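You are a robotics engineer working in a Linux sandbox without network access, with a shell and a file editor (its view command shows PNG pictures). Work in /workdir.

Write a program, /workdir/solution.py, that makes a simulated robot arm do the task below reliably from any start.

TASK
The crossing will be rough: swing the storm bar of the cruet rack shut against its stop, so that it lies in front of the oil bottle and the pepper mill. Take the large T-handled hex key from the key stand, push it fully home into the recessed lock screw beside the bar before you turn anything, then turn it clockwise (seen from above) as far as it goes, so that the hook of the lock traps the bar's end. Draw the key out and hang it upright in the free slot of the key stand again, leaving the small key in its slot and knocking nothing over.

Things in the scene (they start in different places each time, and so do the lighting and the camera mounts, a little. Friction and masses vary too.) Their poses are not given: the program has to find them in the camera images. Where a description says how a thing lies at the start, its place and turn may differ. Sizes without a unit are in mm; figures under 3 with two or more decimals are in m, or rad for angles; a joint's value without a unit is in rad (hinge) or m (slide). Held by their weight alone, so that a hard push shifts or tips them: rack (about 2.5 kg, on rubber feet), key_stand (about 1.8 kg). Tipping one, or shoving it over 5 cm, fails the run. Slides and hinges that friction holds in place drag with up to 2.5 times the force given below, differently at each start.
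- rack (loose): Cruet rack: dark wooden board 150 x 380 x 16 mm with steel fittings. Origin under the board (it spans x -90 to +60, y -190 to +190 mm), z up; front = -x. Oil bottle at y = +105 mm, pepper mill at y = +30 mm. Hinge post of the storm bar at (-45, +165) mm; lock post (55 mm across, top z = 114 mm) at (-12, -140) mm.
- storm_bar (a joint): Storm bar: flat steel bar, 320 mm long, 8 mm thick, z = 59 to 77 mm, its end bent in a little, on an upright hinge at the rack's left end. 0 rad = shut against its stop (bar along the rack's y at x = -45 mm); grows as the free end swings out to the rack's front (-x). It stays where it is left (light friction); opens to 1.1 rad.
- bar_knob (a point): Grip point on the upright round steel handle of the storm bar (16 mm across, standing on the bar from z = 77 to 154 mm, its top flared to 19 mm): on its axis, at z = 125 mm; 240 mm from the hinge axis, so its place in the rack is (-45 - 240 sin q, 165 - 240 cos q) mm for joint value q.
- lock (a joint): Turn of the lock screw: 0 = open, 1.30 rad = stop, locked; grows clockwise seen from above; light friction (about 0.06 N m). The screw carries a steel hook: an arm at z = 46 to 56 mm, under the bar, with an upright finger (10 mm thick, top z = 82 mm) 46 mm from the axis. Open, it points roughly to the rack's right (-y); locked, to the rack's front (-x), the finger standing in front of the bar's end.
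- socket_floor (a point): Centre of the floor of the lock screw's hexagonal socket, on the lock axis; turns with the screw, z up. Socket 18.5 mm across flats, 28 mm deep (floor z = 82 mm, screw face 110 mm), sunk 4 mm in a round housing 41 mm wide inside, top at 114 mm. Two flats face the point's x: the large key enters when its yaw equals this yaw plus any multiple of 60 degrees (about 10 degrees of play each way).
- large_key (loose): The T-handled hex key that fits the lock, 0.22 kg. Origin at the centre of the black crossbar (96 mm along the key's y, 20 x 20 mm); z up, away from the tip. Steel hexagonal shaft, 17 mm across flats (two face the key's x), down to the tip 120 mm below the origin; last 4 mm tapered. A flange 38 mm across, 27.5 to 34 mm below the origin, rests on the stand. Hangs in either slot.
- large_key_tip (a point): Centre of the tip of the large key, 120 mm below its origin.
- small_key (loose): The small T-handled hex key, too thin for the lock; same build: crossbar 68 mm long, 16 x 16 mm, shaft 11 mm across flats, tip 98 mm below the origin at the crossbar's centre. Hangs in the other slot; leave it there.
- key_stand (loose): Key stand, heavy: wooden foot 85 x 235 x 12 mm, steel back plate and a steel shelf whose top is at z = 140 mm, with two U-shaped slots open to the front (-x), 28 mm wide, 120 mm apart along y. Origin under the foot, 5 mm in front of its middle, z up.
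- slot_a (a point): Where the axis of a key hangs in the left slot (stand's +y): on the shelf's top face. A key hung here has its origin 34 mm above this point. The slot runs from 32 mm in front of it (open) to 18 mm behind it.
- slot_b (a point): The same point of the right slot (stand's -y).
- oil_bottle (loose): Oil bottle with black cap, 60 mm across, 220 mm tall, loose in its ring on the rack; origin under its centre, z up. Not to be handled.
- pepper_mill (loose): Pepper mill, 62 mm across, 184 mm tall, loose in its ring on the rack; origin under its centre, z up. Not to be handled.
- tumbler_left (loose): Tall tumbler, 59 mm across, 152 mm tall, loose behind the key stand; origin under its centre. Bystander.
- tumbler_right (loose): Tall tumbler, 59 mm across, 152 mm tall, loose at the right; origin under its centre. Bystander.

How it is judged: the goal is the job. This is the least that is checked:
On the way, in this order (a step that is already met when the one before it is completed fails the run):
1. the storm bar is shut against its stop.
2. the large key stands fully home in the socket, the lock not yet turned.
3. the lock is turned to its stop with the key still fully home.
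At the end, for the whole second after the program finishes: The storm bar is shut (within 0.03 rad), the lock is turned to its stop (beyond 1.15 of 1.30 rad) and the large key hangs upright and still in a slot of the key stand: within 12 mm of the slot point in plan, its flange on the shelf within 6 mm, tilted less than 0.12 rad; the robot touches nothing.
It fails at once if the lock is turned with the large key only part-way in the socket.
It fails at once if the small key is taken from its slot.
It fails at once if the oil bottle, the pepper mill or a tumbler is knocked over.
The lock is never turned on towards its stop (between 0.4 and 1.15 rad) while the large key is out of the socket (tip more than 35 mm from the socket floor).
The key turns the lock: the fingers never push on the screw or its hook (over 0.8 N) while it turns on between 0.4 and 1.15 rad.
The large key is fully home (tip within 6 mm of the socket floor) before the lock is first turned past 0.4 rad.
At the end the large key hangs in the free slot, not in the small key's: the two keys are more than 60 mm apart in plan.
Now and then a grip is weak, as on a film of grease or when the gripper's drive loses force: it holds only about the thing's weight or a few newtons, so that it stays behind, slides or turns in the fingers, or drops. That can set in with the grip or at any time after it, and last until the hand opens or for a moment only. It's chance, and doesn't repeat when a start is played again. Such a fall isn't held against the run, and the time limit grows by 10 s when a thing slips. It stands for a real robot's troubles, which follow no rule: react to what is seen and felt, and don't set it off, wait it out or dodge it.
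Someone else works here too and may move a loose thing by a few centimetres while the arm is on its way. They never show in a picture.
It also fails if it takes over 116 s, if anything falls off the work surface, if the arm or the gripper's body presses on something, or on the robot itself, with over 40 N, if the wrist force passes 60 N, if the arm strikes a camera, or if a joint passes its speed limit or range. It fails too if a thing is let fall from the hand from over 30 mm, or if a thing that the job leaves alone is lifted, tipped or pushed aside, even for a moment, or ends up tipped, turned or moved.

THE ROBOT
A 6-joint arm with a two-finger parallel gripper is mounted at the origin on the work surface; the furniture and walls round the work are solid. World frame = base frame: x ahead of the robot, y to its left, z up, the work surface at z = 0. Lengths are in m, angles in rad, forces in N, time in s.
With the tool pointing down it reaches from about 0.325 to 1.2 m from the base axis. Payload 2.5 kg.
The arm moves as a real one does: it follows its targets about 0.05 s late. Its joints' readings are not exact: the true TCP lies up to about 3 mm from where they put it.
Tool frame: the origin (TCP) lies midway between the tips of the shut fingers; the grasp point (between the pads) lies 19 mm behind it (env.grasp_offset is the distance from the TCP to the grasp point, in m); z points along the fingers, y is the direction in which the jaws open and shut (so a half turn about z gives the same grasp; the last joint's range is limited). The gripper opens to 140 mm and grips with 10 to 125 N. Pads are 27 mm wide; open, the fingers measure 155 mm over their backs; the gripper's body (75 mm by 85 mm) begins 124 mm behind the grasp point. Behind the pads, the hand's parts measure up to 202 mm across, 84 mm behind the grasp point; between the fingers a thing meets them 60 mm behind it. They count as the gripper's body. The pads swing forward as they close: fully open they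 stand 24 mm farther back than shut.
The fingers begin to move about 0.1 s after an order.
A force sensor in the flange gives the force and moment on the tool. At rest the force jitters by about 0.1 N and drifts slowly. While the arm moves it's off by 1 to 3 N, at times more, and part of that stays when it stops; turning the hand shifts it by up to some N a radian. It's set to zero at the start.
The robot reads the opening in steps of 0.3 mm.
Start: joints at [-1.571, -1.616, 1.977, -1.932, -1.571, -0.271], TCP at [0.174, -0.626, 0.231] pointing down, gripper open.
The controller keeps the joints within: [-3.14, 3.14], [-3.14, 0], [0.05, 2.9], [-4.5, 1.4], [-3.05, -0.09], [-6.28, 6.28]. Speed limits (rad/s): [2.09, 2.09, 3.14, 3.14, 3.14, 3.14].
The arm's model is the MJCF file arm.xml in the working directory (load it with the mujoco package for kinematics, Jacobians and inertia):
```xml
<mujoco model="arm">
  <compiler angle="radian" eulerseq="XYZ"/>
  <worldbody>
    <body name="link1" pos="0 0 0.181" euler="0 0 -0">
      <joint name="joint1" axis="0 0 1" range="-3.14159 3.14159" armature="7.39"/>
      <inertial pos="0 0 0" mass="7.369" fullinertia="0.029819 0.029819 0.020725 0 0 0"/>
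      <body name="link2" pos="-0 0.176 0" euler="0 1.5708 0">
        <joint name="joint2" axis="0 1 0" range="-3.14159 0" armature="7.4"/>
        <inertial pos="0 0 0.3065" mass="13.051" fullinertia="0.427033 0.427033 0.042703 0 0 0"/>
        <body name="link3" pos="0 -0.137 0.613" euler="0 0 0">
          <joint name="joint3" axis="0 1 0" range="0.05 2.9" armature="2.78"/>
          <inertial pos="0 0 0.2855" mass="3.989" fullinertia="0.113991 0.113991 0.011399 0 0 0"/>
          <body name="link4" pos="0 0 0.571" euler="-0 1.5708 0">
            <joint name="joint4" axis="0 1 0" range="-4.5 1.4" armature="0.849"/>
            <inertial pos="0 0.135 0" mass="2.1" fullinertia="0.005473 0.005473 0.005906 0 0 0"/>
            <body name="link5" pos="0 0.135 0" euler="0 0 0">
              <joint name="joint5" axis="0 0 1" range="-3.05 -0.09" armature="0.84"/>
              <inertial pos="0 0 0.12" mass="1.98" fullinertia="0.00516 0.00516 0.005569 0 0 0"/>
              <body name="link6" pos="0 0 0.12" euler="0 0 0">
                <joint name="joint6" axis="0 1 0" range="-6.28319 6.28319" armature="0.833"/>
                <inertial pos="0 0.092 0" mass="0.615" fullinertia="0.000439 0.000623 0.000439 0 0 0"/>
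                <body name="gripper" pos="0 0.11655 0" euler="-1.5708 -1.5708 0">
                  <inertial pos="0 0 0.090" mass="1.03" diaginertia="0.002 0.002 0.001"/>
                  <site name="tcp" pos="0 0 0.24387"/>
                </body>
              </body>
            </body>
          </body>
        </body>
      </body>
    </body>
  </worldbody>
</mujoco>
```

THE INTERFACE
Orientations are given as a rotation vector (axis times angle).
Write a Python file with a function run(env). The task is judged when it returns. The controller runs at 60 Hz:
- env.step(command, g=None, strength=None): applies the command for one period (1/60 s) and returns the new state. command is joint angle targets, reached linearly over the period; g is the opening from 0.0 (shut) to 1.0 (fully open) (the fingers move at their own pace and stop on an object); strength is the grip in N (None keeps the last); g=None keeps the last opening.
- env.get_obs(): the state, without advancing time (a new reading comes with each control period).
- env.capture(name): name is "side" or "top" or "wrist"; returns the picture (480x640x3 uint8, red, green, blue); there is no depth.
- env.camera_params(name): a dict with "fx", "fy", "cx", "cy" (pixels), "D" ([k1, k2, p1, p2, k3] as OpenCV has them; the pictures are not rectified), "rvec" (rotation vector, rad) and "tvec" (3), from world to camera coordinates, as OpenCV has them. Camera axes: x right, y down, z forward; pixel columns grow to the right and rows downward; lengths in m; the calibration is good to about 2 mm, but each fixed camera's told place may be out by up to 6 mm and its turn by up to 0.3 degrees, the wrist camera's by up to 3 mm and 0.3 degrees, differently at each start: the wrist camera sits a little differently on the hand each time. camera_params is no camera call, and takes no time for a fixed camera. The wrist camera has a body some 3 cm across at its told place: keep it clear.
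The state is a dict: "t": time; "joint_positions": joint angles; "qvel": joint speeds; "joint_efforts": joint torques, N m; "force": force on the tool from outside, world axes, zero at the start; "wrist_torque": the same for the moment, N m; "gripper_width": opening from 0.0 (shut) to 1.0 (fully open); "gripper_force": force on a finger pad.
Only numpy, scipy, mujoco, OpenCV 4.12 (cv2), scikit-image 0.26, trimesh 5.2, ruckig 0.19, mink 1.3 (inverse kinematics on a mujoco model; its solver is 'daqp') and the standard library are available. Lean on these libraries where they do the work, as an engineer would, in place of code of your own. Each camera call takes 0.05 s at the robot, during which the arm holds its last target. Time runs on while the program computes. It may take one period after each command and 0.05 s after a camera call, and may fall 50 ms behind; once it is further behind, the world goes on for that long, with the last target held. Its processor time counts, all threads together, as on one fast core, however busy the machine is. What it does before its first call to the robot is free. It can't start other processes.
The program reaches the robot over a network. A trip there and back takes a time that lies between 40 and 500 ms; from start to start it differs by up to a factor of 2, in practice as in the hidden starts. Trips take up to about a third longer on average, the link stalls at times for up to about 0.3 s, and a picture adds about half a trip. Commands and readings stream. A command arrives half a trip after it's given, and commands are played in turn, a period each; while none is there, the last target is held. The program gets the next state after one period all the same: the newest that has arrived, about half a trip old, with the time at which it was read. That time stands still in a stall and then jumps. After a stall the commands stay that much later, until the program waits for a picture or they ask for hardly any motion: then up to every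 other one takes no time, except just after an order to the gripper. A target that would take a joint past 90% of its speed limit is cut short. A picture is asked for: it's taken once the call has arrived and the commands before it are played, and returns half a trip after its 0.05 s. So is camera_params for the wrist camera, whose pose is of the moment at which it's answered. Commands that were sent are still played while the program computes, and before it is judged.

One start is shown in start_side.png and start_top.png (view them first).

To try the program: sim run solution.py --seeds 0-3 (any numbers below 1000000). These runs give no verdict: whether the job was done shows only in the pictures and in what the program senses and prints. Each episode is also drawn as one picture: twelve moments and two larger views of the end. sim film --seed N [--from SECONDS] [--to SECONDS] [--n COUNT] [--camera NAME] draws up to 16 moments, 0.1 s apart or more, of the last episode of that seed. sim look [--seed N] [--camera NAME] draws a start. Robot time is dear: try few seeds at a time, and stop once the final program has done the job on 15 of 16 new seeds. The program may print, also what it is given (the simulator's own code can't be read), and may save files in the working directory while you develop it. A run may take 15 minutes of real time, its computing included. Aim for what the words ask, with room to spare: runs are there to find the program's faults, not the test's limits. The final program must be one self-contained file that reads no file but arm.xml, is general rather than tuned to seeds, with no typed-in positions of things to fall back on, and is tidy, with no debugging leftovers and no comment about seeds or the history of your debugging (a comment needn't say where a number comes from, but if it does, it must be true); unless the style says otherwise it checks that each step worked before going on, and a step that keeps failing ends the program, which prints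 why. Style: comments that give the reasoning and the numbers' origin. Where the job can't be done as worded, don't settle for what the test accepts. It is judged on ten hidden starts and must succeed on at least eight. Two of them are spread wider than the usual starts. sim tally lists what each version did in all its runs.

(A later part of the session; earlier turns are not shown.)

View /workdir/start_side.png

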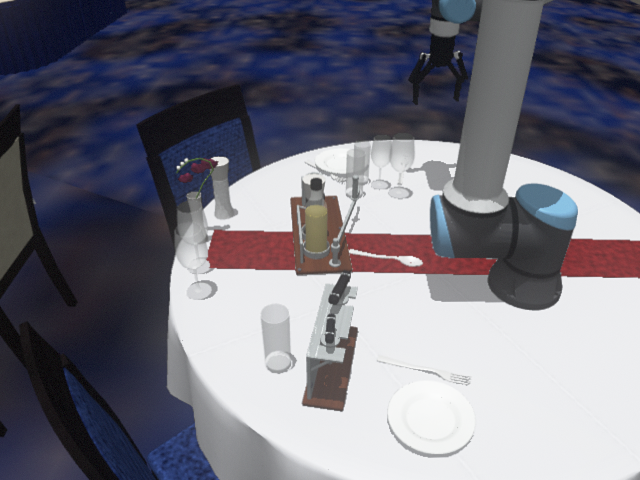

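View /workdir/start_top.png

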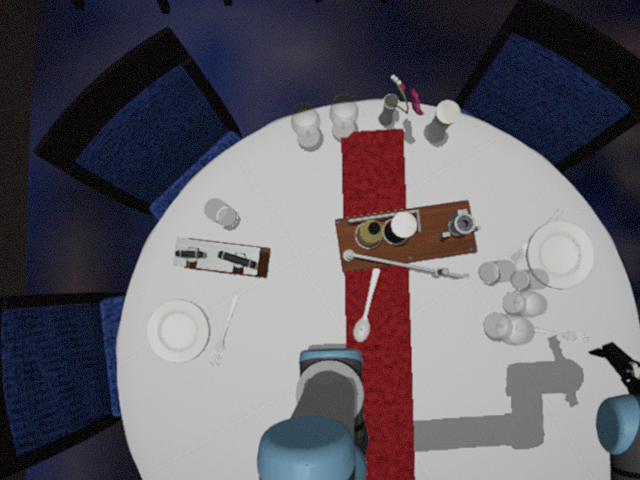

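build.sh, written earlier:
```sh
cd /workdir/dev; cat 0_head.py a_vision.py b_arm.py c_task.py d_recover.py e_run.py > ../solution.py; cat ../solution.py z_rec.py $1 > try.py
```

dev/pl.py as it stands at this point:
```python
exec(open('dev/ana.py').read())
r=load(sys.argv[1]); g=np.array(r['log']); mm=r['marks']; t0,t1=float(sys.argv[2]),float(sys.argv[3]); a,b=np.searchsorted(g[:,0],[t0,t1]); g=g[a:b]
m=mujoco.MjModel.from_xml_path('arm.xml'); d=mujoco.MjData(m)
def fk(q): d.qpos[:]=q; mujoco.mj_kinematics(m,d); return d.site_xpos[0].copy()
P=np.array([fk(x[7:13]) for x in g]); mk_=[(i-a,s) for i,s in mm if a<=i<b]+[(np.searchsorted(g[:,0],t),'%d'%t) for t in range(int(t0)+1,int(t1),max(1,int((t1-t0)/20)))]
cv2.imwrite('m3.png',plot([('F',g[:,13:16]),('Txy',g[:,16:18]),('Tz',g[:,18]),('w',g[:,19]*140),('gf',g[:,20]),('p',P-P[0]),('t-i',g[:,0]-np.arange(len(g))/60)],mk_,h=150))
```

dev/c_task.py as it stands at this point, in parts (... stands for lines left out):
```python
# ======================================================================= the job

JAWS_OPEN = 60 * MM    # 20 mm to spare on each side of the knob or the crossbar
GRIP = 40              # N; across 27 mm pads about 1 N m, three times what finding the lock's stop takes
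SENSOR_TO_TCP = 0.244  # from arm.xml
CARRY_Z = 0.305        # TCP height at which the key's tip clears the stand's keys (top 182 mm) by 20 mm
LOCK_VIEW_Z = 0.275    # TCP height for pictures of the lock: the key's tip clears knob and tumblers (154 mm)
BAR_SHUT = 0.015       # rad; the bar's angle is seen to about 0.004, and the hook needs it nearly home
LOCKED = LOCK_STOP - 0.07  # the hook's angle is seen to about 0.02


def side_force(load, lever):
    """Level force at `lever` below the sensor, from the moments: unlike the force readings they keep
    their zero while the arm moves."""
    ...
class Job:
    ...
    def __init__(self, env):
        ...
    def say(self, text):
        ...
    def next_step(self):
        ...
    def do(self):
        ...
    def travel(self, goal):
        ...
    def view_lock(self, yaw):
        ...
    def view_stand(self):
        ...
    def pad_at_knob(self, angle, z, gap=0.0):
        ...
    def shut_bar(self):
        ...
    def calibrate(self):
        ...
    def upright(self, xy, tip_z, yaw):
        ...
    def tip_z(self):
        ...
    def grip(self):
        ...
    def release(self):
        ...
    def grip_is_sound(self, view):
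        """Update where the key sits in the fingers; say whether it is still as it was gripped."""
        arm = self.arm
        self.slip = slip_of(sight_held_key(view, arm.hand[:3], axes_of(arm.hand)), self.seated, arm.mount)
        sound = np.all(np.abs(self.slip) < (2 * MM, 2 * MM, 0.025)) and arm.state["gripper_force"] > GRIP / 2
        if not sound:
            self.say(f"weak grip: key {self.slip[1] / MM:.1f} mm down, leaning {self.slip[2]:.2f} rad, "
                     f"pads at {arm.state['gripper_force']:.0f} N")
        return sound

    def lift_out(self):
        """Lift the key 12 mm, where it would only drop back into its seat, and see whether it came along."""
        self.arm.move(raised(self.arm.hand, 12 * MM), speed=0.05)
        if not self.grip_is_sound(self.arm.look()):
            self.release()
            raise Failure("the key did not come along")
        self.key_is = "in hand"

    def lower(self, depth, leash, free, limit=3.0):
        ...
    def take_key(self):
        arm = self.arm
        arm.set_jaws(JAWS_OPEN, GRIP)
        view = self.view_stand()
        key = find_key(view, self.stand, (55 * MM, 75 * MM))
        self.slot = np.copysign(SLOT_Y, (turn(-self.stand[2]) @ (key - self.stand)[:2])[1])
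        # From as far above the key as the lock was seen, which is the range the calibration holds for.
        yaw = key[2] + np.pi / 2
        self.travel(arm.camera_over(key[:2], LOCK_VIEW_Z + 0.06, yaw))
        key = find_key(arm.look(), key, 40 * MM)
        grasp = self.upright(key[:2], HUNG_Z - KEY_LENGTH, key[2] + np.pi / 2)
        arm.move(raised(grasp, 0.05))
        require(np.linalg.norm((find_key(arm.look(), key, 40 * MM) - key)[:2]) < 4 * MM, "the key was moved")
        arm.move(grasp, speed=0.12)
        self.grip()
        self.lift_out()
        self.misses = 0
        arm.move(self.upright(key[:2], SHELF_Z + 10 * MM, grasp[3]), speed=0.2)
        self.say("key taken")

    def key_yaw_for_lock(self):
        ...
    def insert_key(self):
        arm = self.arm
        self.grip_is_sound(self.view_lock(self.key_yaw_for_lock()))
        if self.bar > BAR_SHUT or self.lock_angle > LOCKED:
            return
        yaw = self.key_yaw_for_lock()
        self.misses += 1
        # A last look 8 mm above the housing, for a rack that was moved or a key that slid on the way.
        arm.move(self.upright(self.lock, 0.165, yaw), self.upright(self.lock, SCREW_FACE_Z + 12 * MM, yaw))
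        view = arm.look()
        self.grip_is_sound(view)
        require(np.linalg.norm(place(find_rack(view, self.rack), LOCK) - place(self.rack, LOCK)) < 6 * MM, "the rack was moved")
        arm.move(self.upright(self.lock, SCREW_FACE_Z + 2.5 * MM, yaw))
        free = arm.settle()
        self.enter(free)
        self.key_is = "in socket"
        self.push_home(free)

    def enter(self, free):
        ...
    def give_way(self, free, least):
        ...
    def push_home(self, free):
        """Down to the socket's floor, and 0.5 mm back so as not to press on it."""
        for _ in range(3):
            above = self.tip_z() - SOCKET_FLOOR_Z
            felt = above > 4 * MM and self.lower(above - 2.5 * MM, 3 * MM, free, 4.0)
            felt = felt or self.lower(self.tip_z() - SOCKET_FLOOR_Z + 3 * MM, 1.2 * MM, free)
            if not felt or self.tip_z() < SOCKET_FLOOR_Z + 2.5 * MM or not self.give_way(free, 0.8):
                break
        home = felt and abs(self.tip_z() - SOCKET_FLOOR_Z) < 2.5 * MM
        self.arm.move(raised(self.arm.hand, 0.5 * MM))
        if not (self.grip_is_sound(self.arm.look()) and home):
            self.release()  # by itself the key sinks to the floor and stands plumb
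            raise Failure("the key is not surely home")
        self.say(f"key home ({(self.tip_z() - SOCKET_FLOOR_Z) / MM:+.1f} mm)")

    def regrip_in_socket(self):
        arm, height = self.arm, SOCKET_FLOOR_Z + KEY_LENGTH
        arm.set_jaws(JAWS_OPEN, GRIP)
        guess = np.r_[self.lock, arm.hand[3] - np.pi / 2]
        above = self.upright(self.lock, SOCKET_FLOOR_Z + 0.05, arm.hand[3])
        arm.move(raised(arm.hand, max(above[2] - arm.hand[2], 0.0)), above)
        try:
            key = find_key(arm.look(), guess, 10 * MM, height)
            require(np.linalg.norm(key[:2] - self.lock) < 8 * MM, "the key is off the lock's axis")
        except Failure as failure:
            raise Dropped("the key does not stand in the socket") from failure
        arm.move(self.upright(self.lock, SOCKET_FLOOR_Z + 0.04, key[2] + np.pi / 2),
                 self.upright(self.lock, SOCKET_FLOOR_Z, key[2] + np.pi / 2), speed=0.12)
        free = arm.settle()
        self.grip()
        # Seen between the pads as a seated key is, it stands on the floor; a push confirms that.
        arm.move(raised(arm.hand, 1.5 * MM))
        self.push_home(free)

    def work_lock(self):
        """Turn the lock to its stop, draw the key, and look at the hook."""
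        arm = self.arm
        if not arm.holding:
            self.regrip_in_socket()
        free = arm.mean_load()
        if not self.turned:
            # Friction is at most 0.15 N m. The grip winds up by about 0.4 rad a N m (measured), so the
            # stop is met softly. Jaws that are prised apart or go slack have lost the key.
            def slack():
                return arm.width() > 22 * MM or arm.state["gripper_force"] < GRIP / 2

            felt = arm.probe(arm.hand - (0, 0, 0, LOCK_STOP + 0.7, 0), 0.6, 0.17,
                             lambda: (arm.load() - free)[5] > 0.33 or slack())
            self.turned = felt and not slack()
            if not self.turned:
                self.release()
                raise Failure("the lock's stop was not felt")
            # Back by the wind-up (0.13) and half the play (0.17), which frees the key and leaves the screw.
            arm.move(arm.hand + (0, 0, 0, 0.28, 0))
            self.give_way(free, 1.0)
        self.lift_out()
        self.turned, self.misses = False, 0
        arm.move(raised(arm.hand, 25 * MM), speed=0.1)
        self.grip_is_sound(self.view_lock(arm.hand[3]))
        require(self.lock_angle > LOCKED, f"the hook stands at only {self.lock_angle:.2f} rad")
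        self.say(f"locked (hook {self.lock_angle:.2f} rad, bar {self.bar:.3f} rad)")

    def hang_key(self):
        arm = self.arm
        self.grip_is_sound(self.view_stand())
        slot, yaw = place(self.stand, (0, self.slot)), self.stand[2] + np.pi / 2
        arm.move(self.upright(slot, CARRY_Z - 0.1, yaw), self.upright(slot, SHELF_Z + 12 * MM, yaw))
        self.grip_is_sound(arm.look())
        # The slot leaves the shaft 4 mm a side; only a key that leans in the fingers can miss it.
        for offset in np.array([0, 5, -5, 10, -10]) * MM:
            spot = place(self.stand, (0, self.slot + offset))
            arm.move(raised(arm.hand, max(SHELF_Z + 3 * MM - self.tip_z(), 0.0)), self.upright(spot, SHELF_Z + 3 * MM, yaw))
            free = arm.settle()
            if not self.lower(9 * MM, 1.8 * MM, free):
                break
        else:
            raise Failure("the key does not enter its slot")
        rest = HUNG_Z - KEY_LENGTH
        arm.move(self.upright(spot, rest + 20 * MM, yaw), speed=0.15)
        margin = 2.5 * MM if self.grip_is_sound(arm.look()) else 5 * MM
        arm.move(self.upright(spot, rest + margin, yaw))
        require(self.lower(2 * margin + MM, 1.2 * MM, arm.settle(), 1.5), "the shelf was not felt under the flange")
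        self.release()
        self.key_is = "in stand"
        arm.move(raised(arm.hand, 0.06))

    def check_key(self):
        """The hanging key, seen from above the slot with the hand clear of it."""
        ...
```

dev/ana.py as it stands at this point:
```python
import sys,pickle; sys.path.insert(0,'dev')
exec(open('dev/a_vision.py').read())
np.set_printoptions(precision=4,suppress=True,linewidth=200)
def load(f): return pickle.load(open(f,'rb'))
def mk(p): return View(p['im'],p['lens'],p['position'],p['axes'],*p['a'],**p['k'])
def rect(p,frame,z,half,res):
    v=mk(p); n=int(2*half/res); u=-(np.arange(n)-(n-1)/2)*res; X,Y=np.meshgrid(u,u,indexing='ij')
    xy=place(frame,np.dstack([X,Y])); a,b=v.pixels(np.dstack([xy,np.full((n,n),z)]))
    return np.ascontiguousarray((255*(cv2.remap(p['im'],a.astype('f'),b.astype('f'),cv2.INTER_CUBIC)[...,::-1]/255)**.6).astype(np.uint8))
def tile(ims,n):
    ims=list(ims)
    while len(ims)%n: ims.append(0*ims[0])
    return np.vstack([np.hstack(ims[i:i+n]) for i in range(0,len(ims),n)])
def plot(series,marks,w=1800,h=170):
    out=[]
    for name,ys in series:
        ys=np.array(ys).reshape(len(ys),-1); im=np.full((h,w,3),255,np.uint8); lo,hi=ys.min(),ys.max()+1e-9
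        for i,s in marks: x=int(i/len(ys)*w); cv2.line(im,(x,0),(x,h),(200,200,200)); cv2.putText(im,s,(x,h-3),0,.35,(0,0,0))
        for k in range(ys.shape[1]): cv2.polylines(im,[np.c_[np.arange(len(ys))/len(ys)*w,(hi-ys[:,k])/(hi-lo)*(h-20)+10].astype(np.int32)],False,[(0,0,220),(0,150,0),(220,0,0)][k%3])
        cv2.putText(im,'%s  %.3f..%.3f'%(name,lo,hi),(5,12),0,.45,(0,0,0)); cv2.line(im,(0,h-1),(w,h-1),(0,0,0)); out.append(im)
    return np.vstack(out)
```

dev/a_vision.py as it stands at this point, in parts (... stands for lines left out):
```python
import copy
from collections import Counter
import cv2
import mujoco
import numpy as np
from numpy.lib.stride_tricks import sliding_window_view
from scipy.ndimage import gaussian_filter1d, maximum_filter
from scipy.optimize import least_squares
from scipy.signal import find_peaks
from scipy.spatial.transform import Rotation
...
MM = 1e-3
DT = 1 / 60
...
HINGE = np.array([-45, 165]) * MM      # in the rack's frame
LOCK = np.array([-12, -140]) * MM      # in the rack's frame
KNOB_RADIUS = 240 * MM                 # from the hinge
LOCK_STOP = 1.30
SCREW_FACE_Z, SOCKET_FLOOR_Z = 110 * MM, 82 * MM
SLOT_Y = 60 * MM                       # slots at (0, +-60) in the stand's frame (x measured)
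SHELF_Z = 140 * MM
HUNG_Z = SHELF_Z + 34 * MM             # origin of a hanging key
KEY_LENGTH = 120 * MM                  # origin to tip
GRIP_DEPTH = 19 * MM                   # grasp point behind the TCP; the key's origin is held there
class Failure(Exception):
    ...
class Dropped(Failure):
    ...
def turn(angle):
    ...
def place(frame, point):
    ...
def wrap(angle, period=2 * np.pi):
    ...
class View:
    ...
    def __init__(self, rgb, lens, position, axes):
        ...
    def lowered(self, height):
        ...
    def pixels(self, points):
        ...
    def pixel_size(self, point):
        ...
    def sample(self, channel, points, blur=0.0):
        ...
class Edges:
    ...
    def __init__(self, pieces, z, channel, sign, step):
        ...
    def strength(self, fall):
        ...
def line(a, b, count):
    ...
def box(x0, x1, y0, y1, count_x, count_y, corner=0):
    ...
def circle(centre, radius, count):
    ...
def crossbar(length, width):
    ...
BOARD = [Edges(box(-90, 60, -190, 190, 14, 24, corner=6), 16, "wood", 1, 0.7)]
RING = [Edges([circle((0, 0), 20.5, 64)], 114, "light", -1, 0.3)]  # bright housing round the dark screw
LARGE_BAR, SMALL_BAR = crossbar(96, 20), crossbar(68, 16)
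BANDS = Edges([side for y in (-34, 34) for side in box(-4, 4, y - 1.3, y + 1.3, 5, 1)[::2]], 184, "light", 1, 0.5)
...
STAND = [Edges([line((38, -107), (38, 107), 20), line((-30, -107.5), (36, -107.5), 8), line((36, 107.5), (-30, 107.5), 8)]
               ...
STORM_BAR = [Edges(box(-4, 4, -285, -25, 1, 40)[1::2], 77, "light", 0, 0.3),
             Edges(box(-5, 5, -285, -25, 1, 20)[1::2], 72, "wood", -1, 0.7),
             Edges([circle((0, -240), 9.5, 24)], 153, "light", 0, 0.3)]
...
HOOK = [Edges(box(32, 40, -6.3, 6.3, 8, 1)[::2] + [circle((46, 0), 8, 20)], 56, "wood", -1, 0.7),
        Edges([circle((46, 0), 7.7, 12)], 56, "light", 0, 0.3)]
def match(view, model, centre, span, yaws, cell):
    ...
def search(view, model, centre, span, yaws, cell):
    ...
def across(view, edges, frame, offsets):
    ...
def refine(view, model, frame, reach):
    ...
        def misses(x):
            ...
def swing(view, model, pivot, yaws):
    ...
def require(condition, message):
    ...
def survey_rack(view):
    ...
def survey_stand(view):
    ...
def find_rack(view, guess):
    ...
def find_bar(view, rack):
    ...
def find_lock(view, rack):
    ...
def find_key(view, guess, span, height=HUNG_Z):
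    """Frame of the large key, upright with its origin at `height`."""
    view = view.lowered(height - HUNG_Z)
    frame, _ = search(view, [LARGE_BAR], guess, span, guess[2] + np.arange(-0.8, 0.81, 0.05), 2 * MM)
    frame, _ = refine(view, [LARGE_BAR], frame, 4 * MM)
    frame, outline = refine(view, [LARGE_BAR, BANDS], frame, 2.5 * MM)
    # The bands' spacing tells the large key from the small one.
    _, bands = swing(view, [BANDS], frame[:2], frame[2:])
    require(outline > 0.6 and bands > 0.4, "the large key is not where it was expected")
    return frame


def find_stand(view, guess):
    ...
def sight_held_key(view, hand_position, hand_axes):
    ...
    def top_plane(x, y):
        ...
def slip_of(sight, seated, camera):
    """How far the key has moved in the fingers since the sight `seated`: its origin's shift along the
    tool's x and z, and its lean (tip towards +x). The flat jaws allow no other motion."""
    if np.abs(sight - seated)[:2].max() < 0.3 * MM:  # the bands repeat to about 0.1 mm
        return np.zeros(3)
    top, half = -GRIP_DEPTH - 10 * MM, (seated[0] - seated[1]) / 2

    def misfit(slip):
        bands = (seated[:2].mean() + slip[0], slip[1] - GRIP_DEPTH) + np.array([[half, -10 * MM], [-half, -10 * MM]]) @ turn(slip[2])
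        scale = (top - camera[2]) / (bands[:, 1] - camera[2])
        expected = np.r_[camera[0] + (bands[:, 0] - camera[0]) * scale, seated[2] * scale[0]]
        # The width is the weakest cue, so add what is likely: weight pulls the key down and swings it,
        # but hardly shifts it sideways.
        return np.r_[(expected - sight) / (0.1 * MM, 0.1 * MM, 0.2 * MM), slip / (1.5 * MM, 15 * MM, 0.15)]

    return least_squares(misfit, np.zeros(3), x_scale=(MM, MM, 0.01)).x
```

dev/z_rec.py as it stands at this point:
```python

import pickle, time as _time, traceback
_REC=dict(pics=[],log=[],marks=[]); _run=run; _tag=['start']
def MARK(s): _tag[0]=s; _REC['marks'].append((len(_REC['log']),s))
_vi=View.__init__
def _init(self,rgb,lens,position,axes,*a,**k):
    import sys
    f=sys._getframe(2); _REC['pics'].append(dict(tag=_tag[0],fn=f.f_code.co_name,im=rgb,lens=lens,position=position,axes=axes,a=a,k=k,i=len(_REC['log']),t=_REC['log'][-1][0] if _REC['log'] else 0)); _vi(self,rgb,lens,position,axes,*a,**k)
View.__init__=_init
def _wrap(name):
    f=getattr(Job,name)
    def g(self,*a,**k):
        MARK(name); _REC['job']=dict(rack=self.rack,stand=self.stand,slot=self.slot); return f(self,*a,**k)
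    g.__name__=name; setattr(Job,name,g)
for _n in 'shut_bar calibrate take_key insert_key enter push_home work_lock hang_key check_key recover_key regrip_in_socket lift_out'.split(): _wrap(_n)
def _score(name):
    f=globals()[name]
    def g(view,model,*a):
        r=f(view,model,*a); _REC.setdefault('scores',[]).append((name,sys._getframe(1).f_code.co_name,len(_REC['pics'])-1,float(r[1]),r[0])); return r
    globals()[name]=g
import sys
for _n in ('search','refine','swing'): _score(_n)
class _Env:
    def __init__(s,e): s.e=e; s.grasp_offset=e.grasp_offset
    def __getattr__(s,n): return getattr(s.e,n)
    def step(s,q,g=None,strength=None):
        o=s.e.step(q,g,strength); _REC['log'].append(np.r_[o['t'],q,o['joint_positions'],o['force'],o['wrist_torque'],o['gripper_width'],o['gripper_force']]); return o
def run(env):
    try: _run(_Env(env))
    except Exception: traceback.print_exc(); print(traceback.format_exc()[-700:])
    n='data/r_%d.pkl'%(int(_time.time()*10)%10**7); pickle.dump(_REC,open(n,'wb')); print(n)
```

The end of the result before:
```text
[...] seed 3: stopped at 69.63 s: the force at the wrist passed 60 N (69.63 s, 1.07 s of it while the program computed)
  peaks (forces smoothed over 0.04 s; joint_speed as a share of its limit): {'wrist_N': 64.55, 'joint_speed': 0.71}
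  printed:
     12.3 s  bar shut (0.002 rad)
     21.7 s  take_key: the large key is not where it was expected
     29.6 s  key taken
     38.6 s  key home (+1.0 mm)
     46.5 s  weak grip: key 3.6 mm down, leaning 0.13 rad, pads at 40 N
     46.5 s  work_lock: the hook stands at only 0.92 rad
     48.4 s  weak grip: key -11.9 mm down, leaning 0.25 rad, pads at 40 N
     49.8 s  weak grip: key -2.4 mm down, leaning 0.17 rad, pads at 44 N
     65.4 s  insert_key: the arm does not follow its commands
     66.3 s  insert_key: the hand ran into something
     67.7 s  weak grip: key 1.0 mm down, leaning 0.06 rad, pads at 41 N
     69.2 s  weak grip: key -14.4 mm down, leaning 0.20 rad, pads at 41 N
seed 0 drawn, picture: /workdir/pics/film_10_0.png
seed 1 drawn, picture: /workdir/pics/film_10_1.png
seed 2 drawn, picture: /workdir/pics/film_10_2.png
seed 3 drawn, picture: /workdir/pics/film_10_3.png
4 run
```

```bash
cd /workdir; ls data; python dev/pl.py data/r_2251981.pkl 25 60
```

View /workdir/m3.png

```bash
cd /workdir; sim film --seed 2 --from 26.5 --to 32.6 --n 12 --camera side
```

```text
p1_605_-76.pkl
p1_665_-136.pkl
r_2251372.pkl
r_2251981.pkl
```

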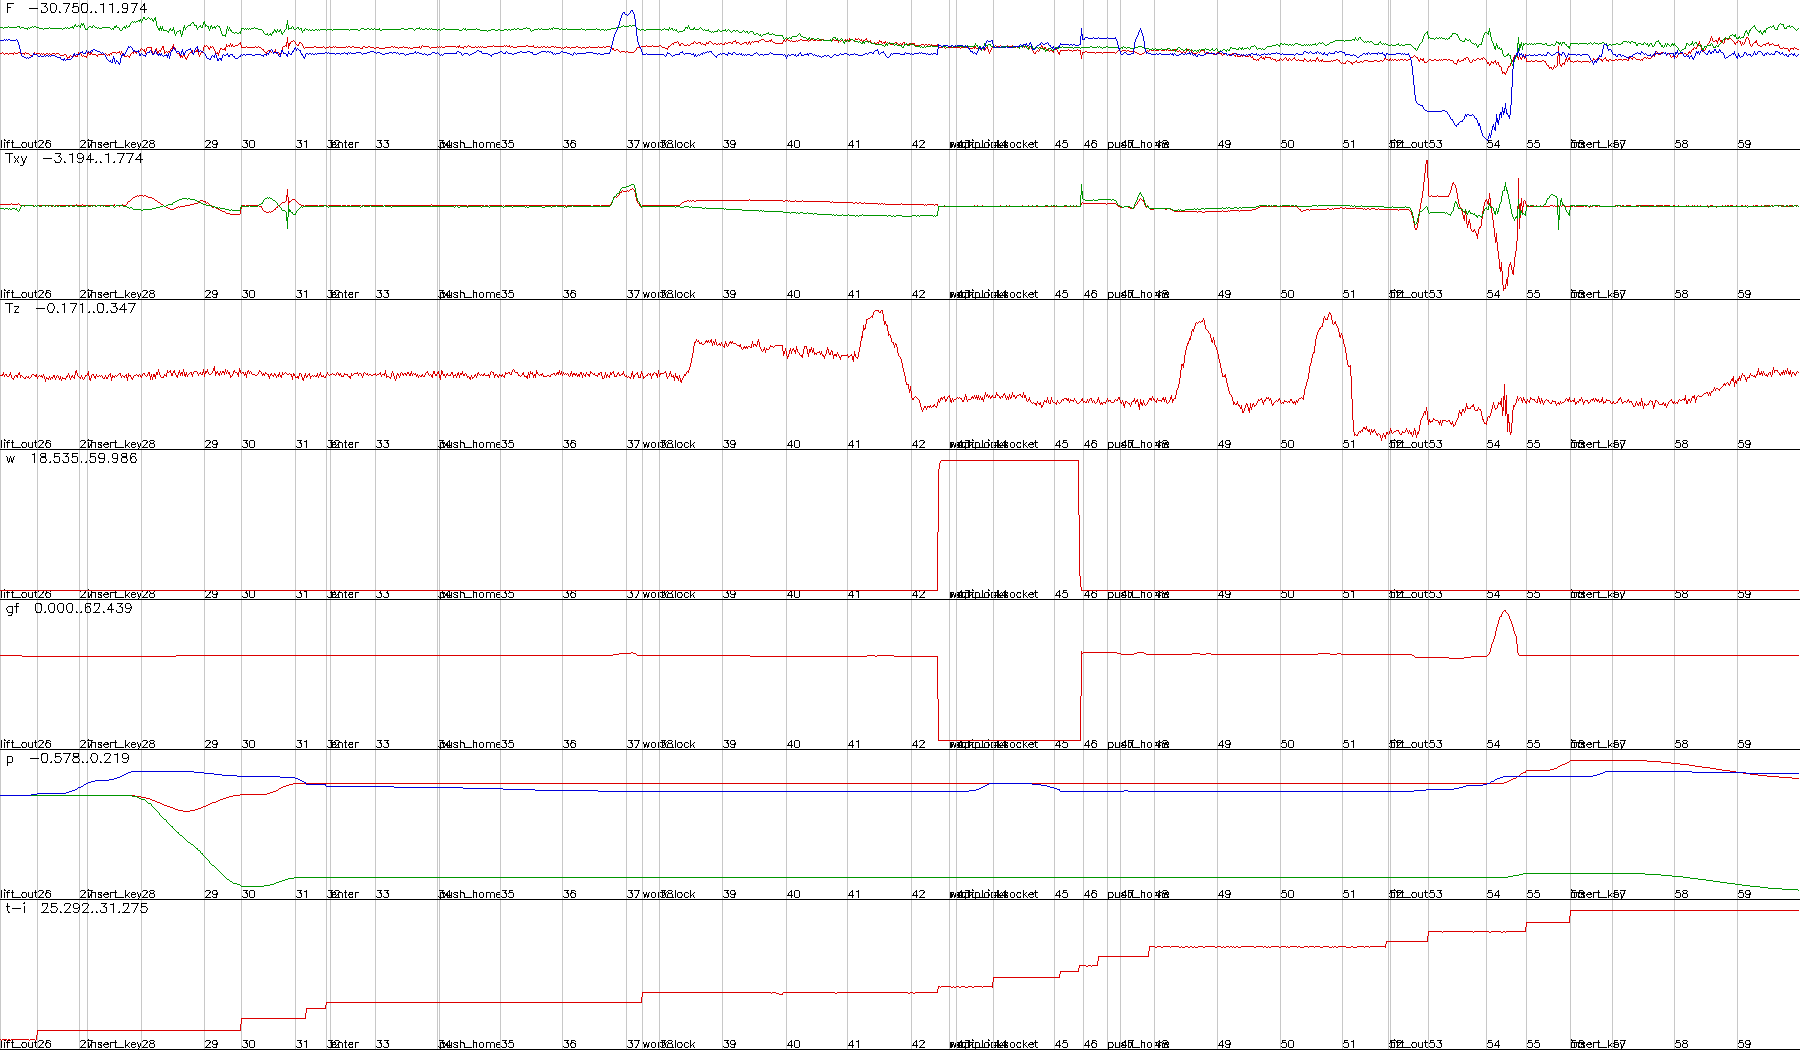

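```text
picture: /workdir/pics/part_0_2.png
```

View /workdir/pics/part_0_2.png

```bash
cd /workdir; cat > dev/pics.py <<'E'
exec(open('dev/ana.py').read())
r=load(sys.argv[1]); t0,t1=float(sys.argv[2]),float(sys.argv[3]); ims=[]
for k,p in enumerate(r['pics']):
    if t0<=p['t']<=t1:
        im=np.ascontiguousarray((255*(p['im'][...,::-1]/255)**.7).astype(np.uint8)); cv2.putText(im,'%d %.1f %s %s'%(k,p['t'],p['tag'],p['fn']),(5,20),0,.6,(0,255,0),2); ims.append(im)
        print(k,'%.1f'%p['t'],p['fn'],[(s[1],s[0],round(s[3],2),np.round(s[4],4)) for s in r['scores'] if s[2]==k])
cv2.imwrite('m.png',tile(ims[:9],3))
E
python dev/pics.py data/r_2251372.pkl 20 40
```

View /workdir/m.png

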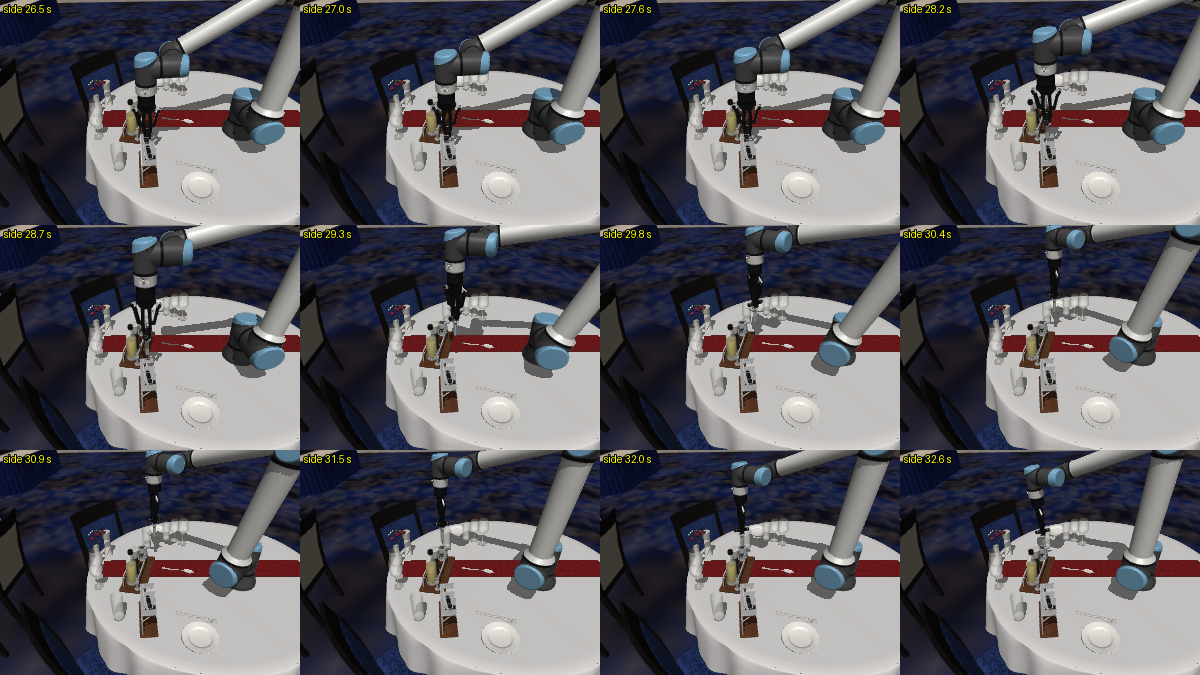

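```text
6 20.9 take_key [('find_key', 'search', 0.97, array([ 0.4706,  0.2742, -0.2397])), ('find_key', 'refine', 0.88, array([ 0.4707,  0.2736, -0.2432])), ('find_key', 'refine', 0.92, array([ 0.4707,  0.2736, -0.2429])), ('find_key', 'swing', 1.0, np.float64(-0.2429))]
7 22.7 grip []
8 23.5 lift_out []
9 26.9 view_lock [('find_rack', 'search', 0.57, array([ 0.6649, -0.1346, -0.2019])), ('find_rack', 'refine', 0.59, array([ 0.6658, -0.137 , -0.2022])), ('find_lock', 'search', 0.99, array([ 0.6259, -0.2717,  0.    ])), ('find_lock', 'refine', 1.0, array([ 0.6258, -0.2719,  0.0006])), ('find_lock', 'swing', 0.65, np.float64(4.1094)), ('find_bar', 'swing', 0.85, np.float64(-0.2002))]
10 28.6 insert_key [('find_rack', 'search', 0.57, array([ 0.6658, -0.133 , -0.2022])), ('find_rack', 'refine', 0.59, array([ 0.6663, -0.1364, -0.2017]))]
11 33.2 push_home []
12 38.3 regrip_in_socket [('find_key', 'search', 0.68, array([ 0.6218, -0.2819, -3.4794])), ('find_key', 'refine', 0.81, array([ 0.6209, -0.283 , -3.4975])), ('find_key', 'refine', 0.54, array([ 0.6209, -0.2831, -3.497 ])), ('find_key', 'swing', 0.12, np.float64(-3.497))]
13 39.7 recover_key []
14 39.7 recover_key []
15 39.7 recover_key []
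```

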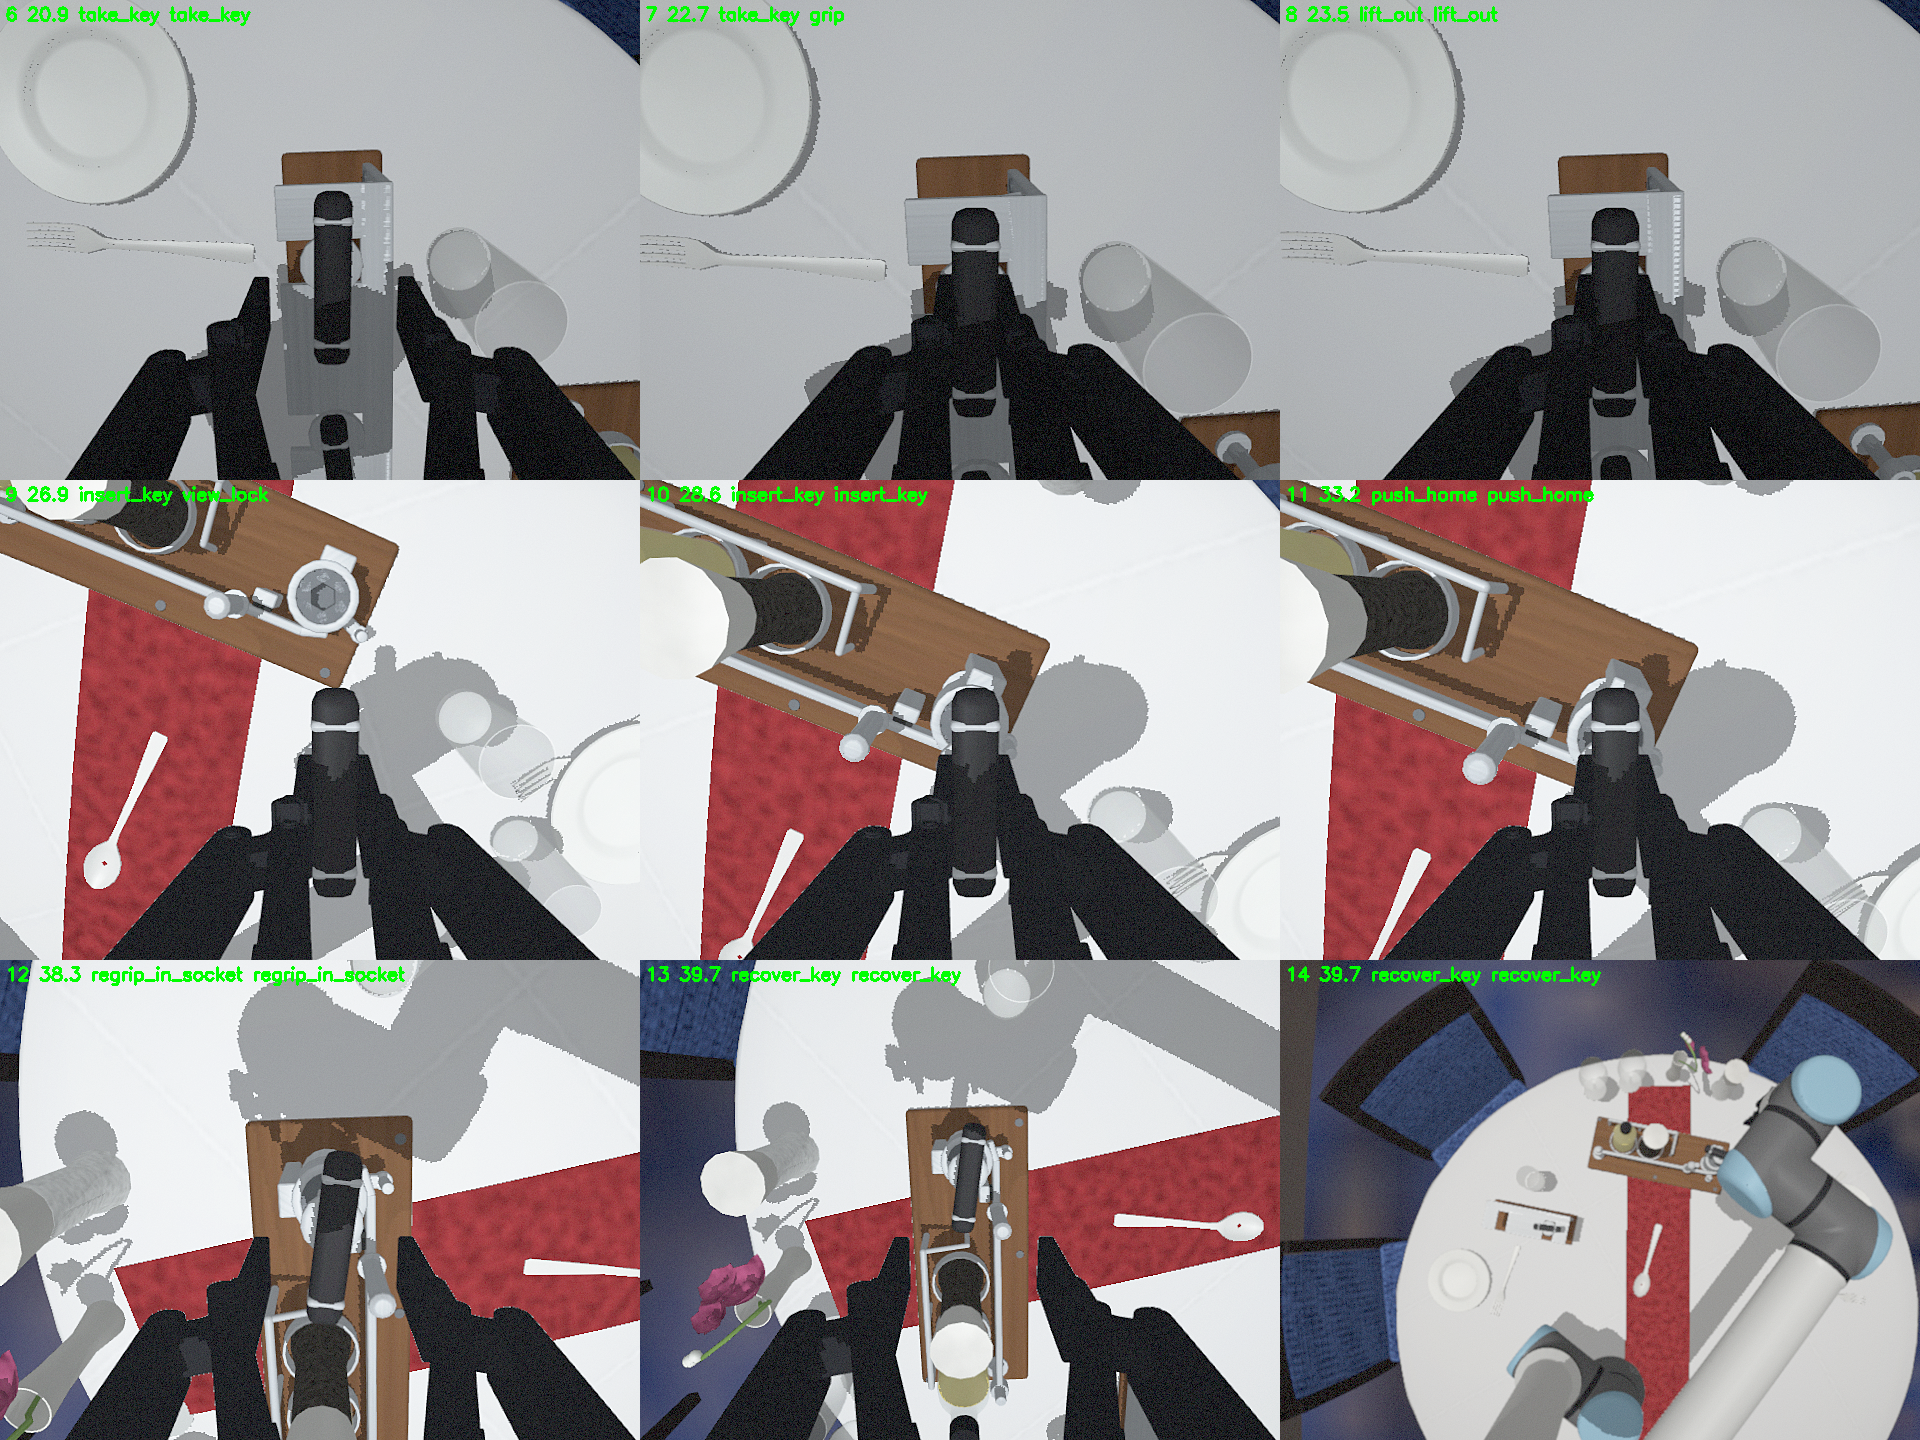

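```bash
cd /workdir; python - <<'E'
s=open('dev/c_task.py').read()
a=s.index("    def regrip_in_socket"); b=s.index("    def hang_key")
s=s[:a]+'''    def regrip_in_socket(self):
        arm = self.arm
        arm.set_jaws(JAWS_OPEN, GRIP)
        above = self.upright(self.lock, SOCKET_FLOOR_Z + 0.05, arm.hand[3])
        arm.move(raised(arm.hand, max(above[2] - arm.hand[2], 0.0)), above)
        try:
            key = find_key(arm.look(), np.r_[self.lock, above[3] - np.pi / 2], 16 * MM, SOCKET_FLOOR_Z + KEY_LENGTH)
        except Failure as failure:
            raise Dropped("the key does not stand in the socket") from failure
        # The key may lean in the socket: grip it as it stands, then set it plumb about its tip.
        yaw = key[2] + np.pi / 2
        lean = (key[:2] - self.lock) @ turn(yaw)[:, 0] / KEY_LENGTH
        grasp = pose(self.lock, SOCKET_FLOOR_Z, yaw, lean)
        grasp[:3] -= axes_of(grasp)[:, 2] * (KEY_LENGTH - GRIP_DEPTH)
        arm.move(raised(grasp, 0.04), grasp, speed=0.12)
        free = arm.settle() - (0, 0, KEY_WEIGHT, 0, 0, 0)
        self.grip()
        arm.move(self.upright(self.lock, SOCKET_FLOOR_Z + 2 * MM, yaw))
        self.push_home(free)

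    def turn_to_stop(self):
        """Briskly to 0.12 rad short of where the stop is due, then by feel. The key rides over the socket's
        corners 0.17 rad past the stop, at only 0.36 N m (measured), so the stop is taken from a small rise
        over the running friction and the hand never turns farther than that."""
        arm = self.arm

        def turned_to(yaw):
            return np.r_[arm.hand[:3], yaw, arm.hand[4]]

        def slack():
            return arm.width() > 22 * MM or arm.state["gripper_force"] < GRIP / 2

        # A regripped key may be at the stop already: take the run-up from the same place in any case.
        arm.move(turned_to(max(arm.hand[3], self.stop_yaw + 0.3)), turned_to(self.stop_yaw + 0.12), spin=1.1)
        running = arm.settle()[5]
        felt = arm.probe(turned_to(self.stop_yaw - 0.12), 0.2, 0.05, lambda: arm.load()[5] - running > 0.07 or slack())
        if slack():
            self.release()
            raise Failure("the jaws gave way while turning")
        self.say("stop felt" if felt else "stop not felt; the hook will tell")
        arm.move(turned_to(arm.hand[3] + KEY_PLAY))  # frees the key's flats and leaves the screw be

    def work_lock(self):
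        """Turn the lock to its stop, draw the key, and look at the hook."""
        arm = self.arm
        if not arm.holding:
            self.regrip_in_socket()
        if not self.turned:
            self.turn_to_stop()
            self.turned = True
        # A wedged key would lift the rack, so pull gently and give way to whatever pushes it sideways.
        for _ in range(4):
            self.give_way(self.free, 0.7)
            hanging = arm.mean_load()[2] if _ == 0 else hanging
            if not arm.probe(raised(arm.hand, SOCKET_FLOOR_Z + 12 * MM - self.tip_z()), 25 * MM, 5 * MM,
                             lambda: hanging - arm.load()[2] > 6):
                break
        else:
            self.release()
            raise Failure("the key sticks in the socket")
        self.check_lift()
        self.turned, self.misses = False, 0
        arm.move(raised(arm.hand, 25 * MM), speed=0.1)
        self.grip_is_sound(self.view_lock(arm.hand[3]))
        require(self.lock_angle > LOCKED, f"the hook stands at only {self.lock_angle:.2f} rad")
        self.say(f"locked (hook {self.lock_angle:.2f} rad, bar {self.bar:.3f} rad)")

'''+s[b:]
s=s.replace('''    def lift_out(self):
        """Lift the key 12 mm, where it would only drop back into its seat, and see whether it came along."""
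        self.arm.move(raised(self.arm.hand, 12 * MM), speed=0.05)
''','''    def check_lift(self):
        """With the key 12 mm up, where it would only drop back into its seat, see whether it came along."""
''').replace('''        self.grip()
        self.lift_out()
''','''        self.grip()
        arm.move(raised(grasp, 12 * MM), speed=0.05)
        self.check_lift()
''')
s=s.replace('''        self.key_is = "in socket"
        self.push_home(free)''','''        self.key_is = "in socket"
        self.stop_yaw = yaw - (LOCK_STOP - self.lock_angle) - KEY_PLAY
        self.push_home(free)''')
s=s.replace('''        self.say(f"key home''','''        self.free = free
        self.say(f"key home''')
s=s.replace('''BAR_SHUT =''','''KEY_WEIGHT = 2.2       # N
KEY_PLAY = 0.29        # rad that the hand turns before the screw follows (measured: play and give)
BAR_SHUT =''',1)
s=s.replace('''        sound = np.all''','''        print('   sight',np.round(sight_held_key(view, arm.hand[:3], axes_of(arm.hand))*1000,2),np.round(self.seated*1000,2)) if self.slip.any() else 0  #DBG
        sound = np.all''')
open('dev/c_task.py','w').write(s)
s=open('dev/a_vision.py').read()
a=s.index("    return least_squares(misfit"); 
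s=s[:a]+'''    return least_squares(misfit, np.zeros(3), x_scale=(MM, MM, 0.01)).x

'''
s=s.replace("seated[2] * scale[0]]","0.283 * 2 * half * scale[0]]")
s=s.replace('''        # The width is the weakest cue, so add what is likely: weight pulls the key down and swings it,
        # but hardly shifts it sideways.
        return np.r_[(expected - sight) / (0.1 * MM, 0.1 * MM, 0.2 * MM), slip / (1.5 * MM, 15 * MM, 0.15)]''','''        # The width (measured: 0.283 of the bands' spacing) is a weak cue that a dark background can spoil,
        # so its say is capped. Add what is likely: weight pulls the key down and swings it, but hardly
        # shifts it sideways.
        miss = (expected - sight) / (0.1 * MM, 0.1 * MM, 0.25 * MM)
        return np.r_[miss[:2], 2 * np.tanh(miss[2] / 2), slip / (1.2 * MM, 15 * MM, 0.15)]''')
s=s.replace('''    frame, _ = search(view, [LARGE_BAR], guess, span, guess[2] + np.arange(-0.8, 0.81, 0.05), 2 * MM)
    frame, _ = refine(view, [LARGE_BAR], frame, 4 * MM)
''','''    frame, _ = search(view, [LARGE_BAR], guess, span, guess[2] + np.arange(-0.8, 0.81, 0.05), 2 * MM)
    frame, _ = search(view, [LARGE_BAR, BANDS], frame, 14 * MM, frame[2] + np.arange(-0.06, 0.07, 0.02), 0.8 * MM)
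''')
open('dev/a_vision.py','w').write(s)
s=open('dev/z_rec.py').read()
s=s.replace("lift_out","check_lift turn_to_stop")
a=s.index("def run(env)")
s=s[:a]+'''def run(env):
    n='data/r_%d.pkl'%(int(_time.time()*100)%10**7); print(n)
    try: _run(_Env(env))
    except Exception: print(traceback.format_exc()[-500:])
    finally: pickle.dump(_REC,open(n,'wb'))
'''
open('dev/z_rec.py','w').write(s)
E
sh dev/build.sh; sim run dev/try.py --seeds 0-3
```

```text
seed 0: ran (52.67 s, 0.78 s of it while the program computed)
  peaks (forces smoothed over 0.04 s; joint_speed as a share of its limit): {'wrist_N': 14.34, 'joint_speed': 0.68}
  printed:
    data/r_2528995.pkl
     11.6 s  bar shut (0.002 rad)
     24.6 s  key taken
     33.5 s  key home (+1.2 mm)
     37.2 s  stop felt
     41.0 s  locked (hook 1.30 rad, bar 0.002 rad)
     51.2 s  key hung (0.4 mm from the slot's point)
seed 1: ran (93.52 s, 0.77 s of it while the program computed)
  peaks (forces smoothed over 0.04 s; joint_speed as a share of its limit): {'wrist_N': 55.99, 'joint_speed': 0.67}
  printed:
    data/r_2529002.pkl
     12.5 s  bar shut (0.002 rad)
     27.1 s  key taken
     37.6 s  key home (+0.9 mm)
     41.9 s  stop felt
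     46.5 s  locked (hook 1.30 rad, bar 0.002 rad)
       sight [ 33.85 -46.4   21.65] [ 33.8  -34.55  19.5 ]
     54.5 s  weak grip: key -15.6 mm down, leaning -0.23 rad, pads at 40 N
     70.3 s  hang_key: the arm does not follow its commands
     71.8 s  hang_key: the hand ran into something
       sight [ 35.1  -38.7   18.35] [ 33.8  -34.55  19.5 ]
     73.5 s  weak grip: key -4.4 mm down, leaning -0.15 rad, pads at 42 N
       sight [ 35.05 -38.65  20.2 ] [ 33.8  -34.55  19.5 ]
     75.2 s  weak grip: key -6.8 mm down, leaning -0.10 rad, pads at 42 N
     91.0 s  hang_key: the arm does not follow its commands
     92.0 s  hang_key: the hand ran into something
    Giving up: hang_key failed four times, last because the hand ran into something
seed 2: ran (57.13 s, 0.74 s of it while the program computed)
  peaks (forces smoothed over 0.04 s; joint_speed as a share of its limit): {'wrist_N': 13.04, 'joint_speed': 0.68}
  printed:
    data/r_2529001.pkl
     14.4 s  bar shut (-0.002 rad)
     28.0 s  key taken
     37.2 s  key home (+0.9 mm)
     41.1 s  stop felt
     45.2 s  locked (hook 1.29 rad, bar -0.002 rad)
     55.7 s  key hung (1.2 mm from the slot's point)
seed 3: ran (53.93 s, 0.73 s of it while the program computed)
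  peaks (forces smoothed over 0.04 s; joint_speed as a share of its limit): {'wrist_N': 13.32, 'joint_speed': 0.67}
  printed:
    data/r_2528997.pkl
     12.3 s  bar shut (0.002 rad)
     25.1 s  key taken
     34.1 s  key home (+1.0 mm)
     38.0 s  stop felt
     42.0 s  locked (hook 1.30 rad, bar 0.002 rad)
     52.5 s  key hung (0.6 mm from the slot's point)
seed 0 drawn, picture: /workdir/pics/film_14_0.png
seed 1 drawn, picture: /workdir/pics/film_14_1.png
seed 2 drawn, picture: /workdir/pics/film_14_2.png
seed 3 drawn, picture: /workdir/pics/film_14_3.png
4 run
```

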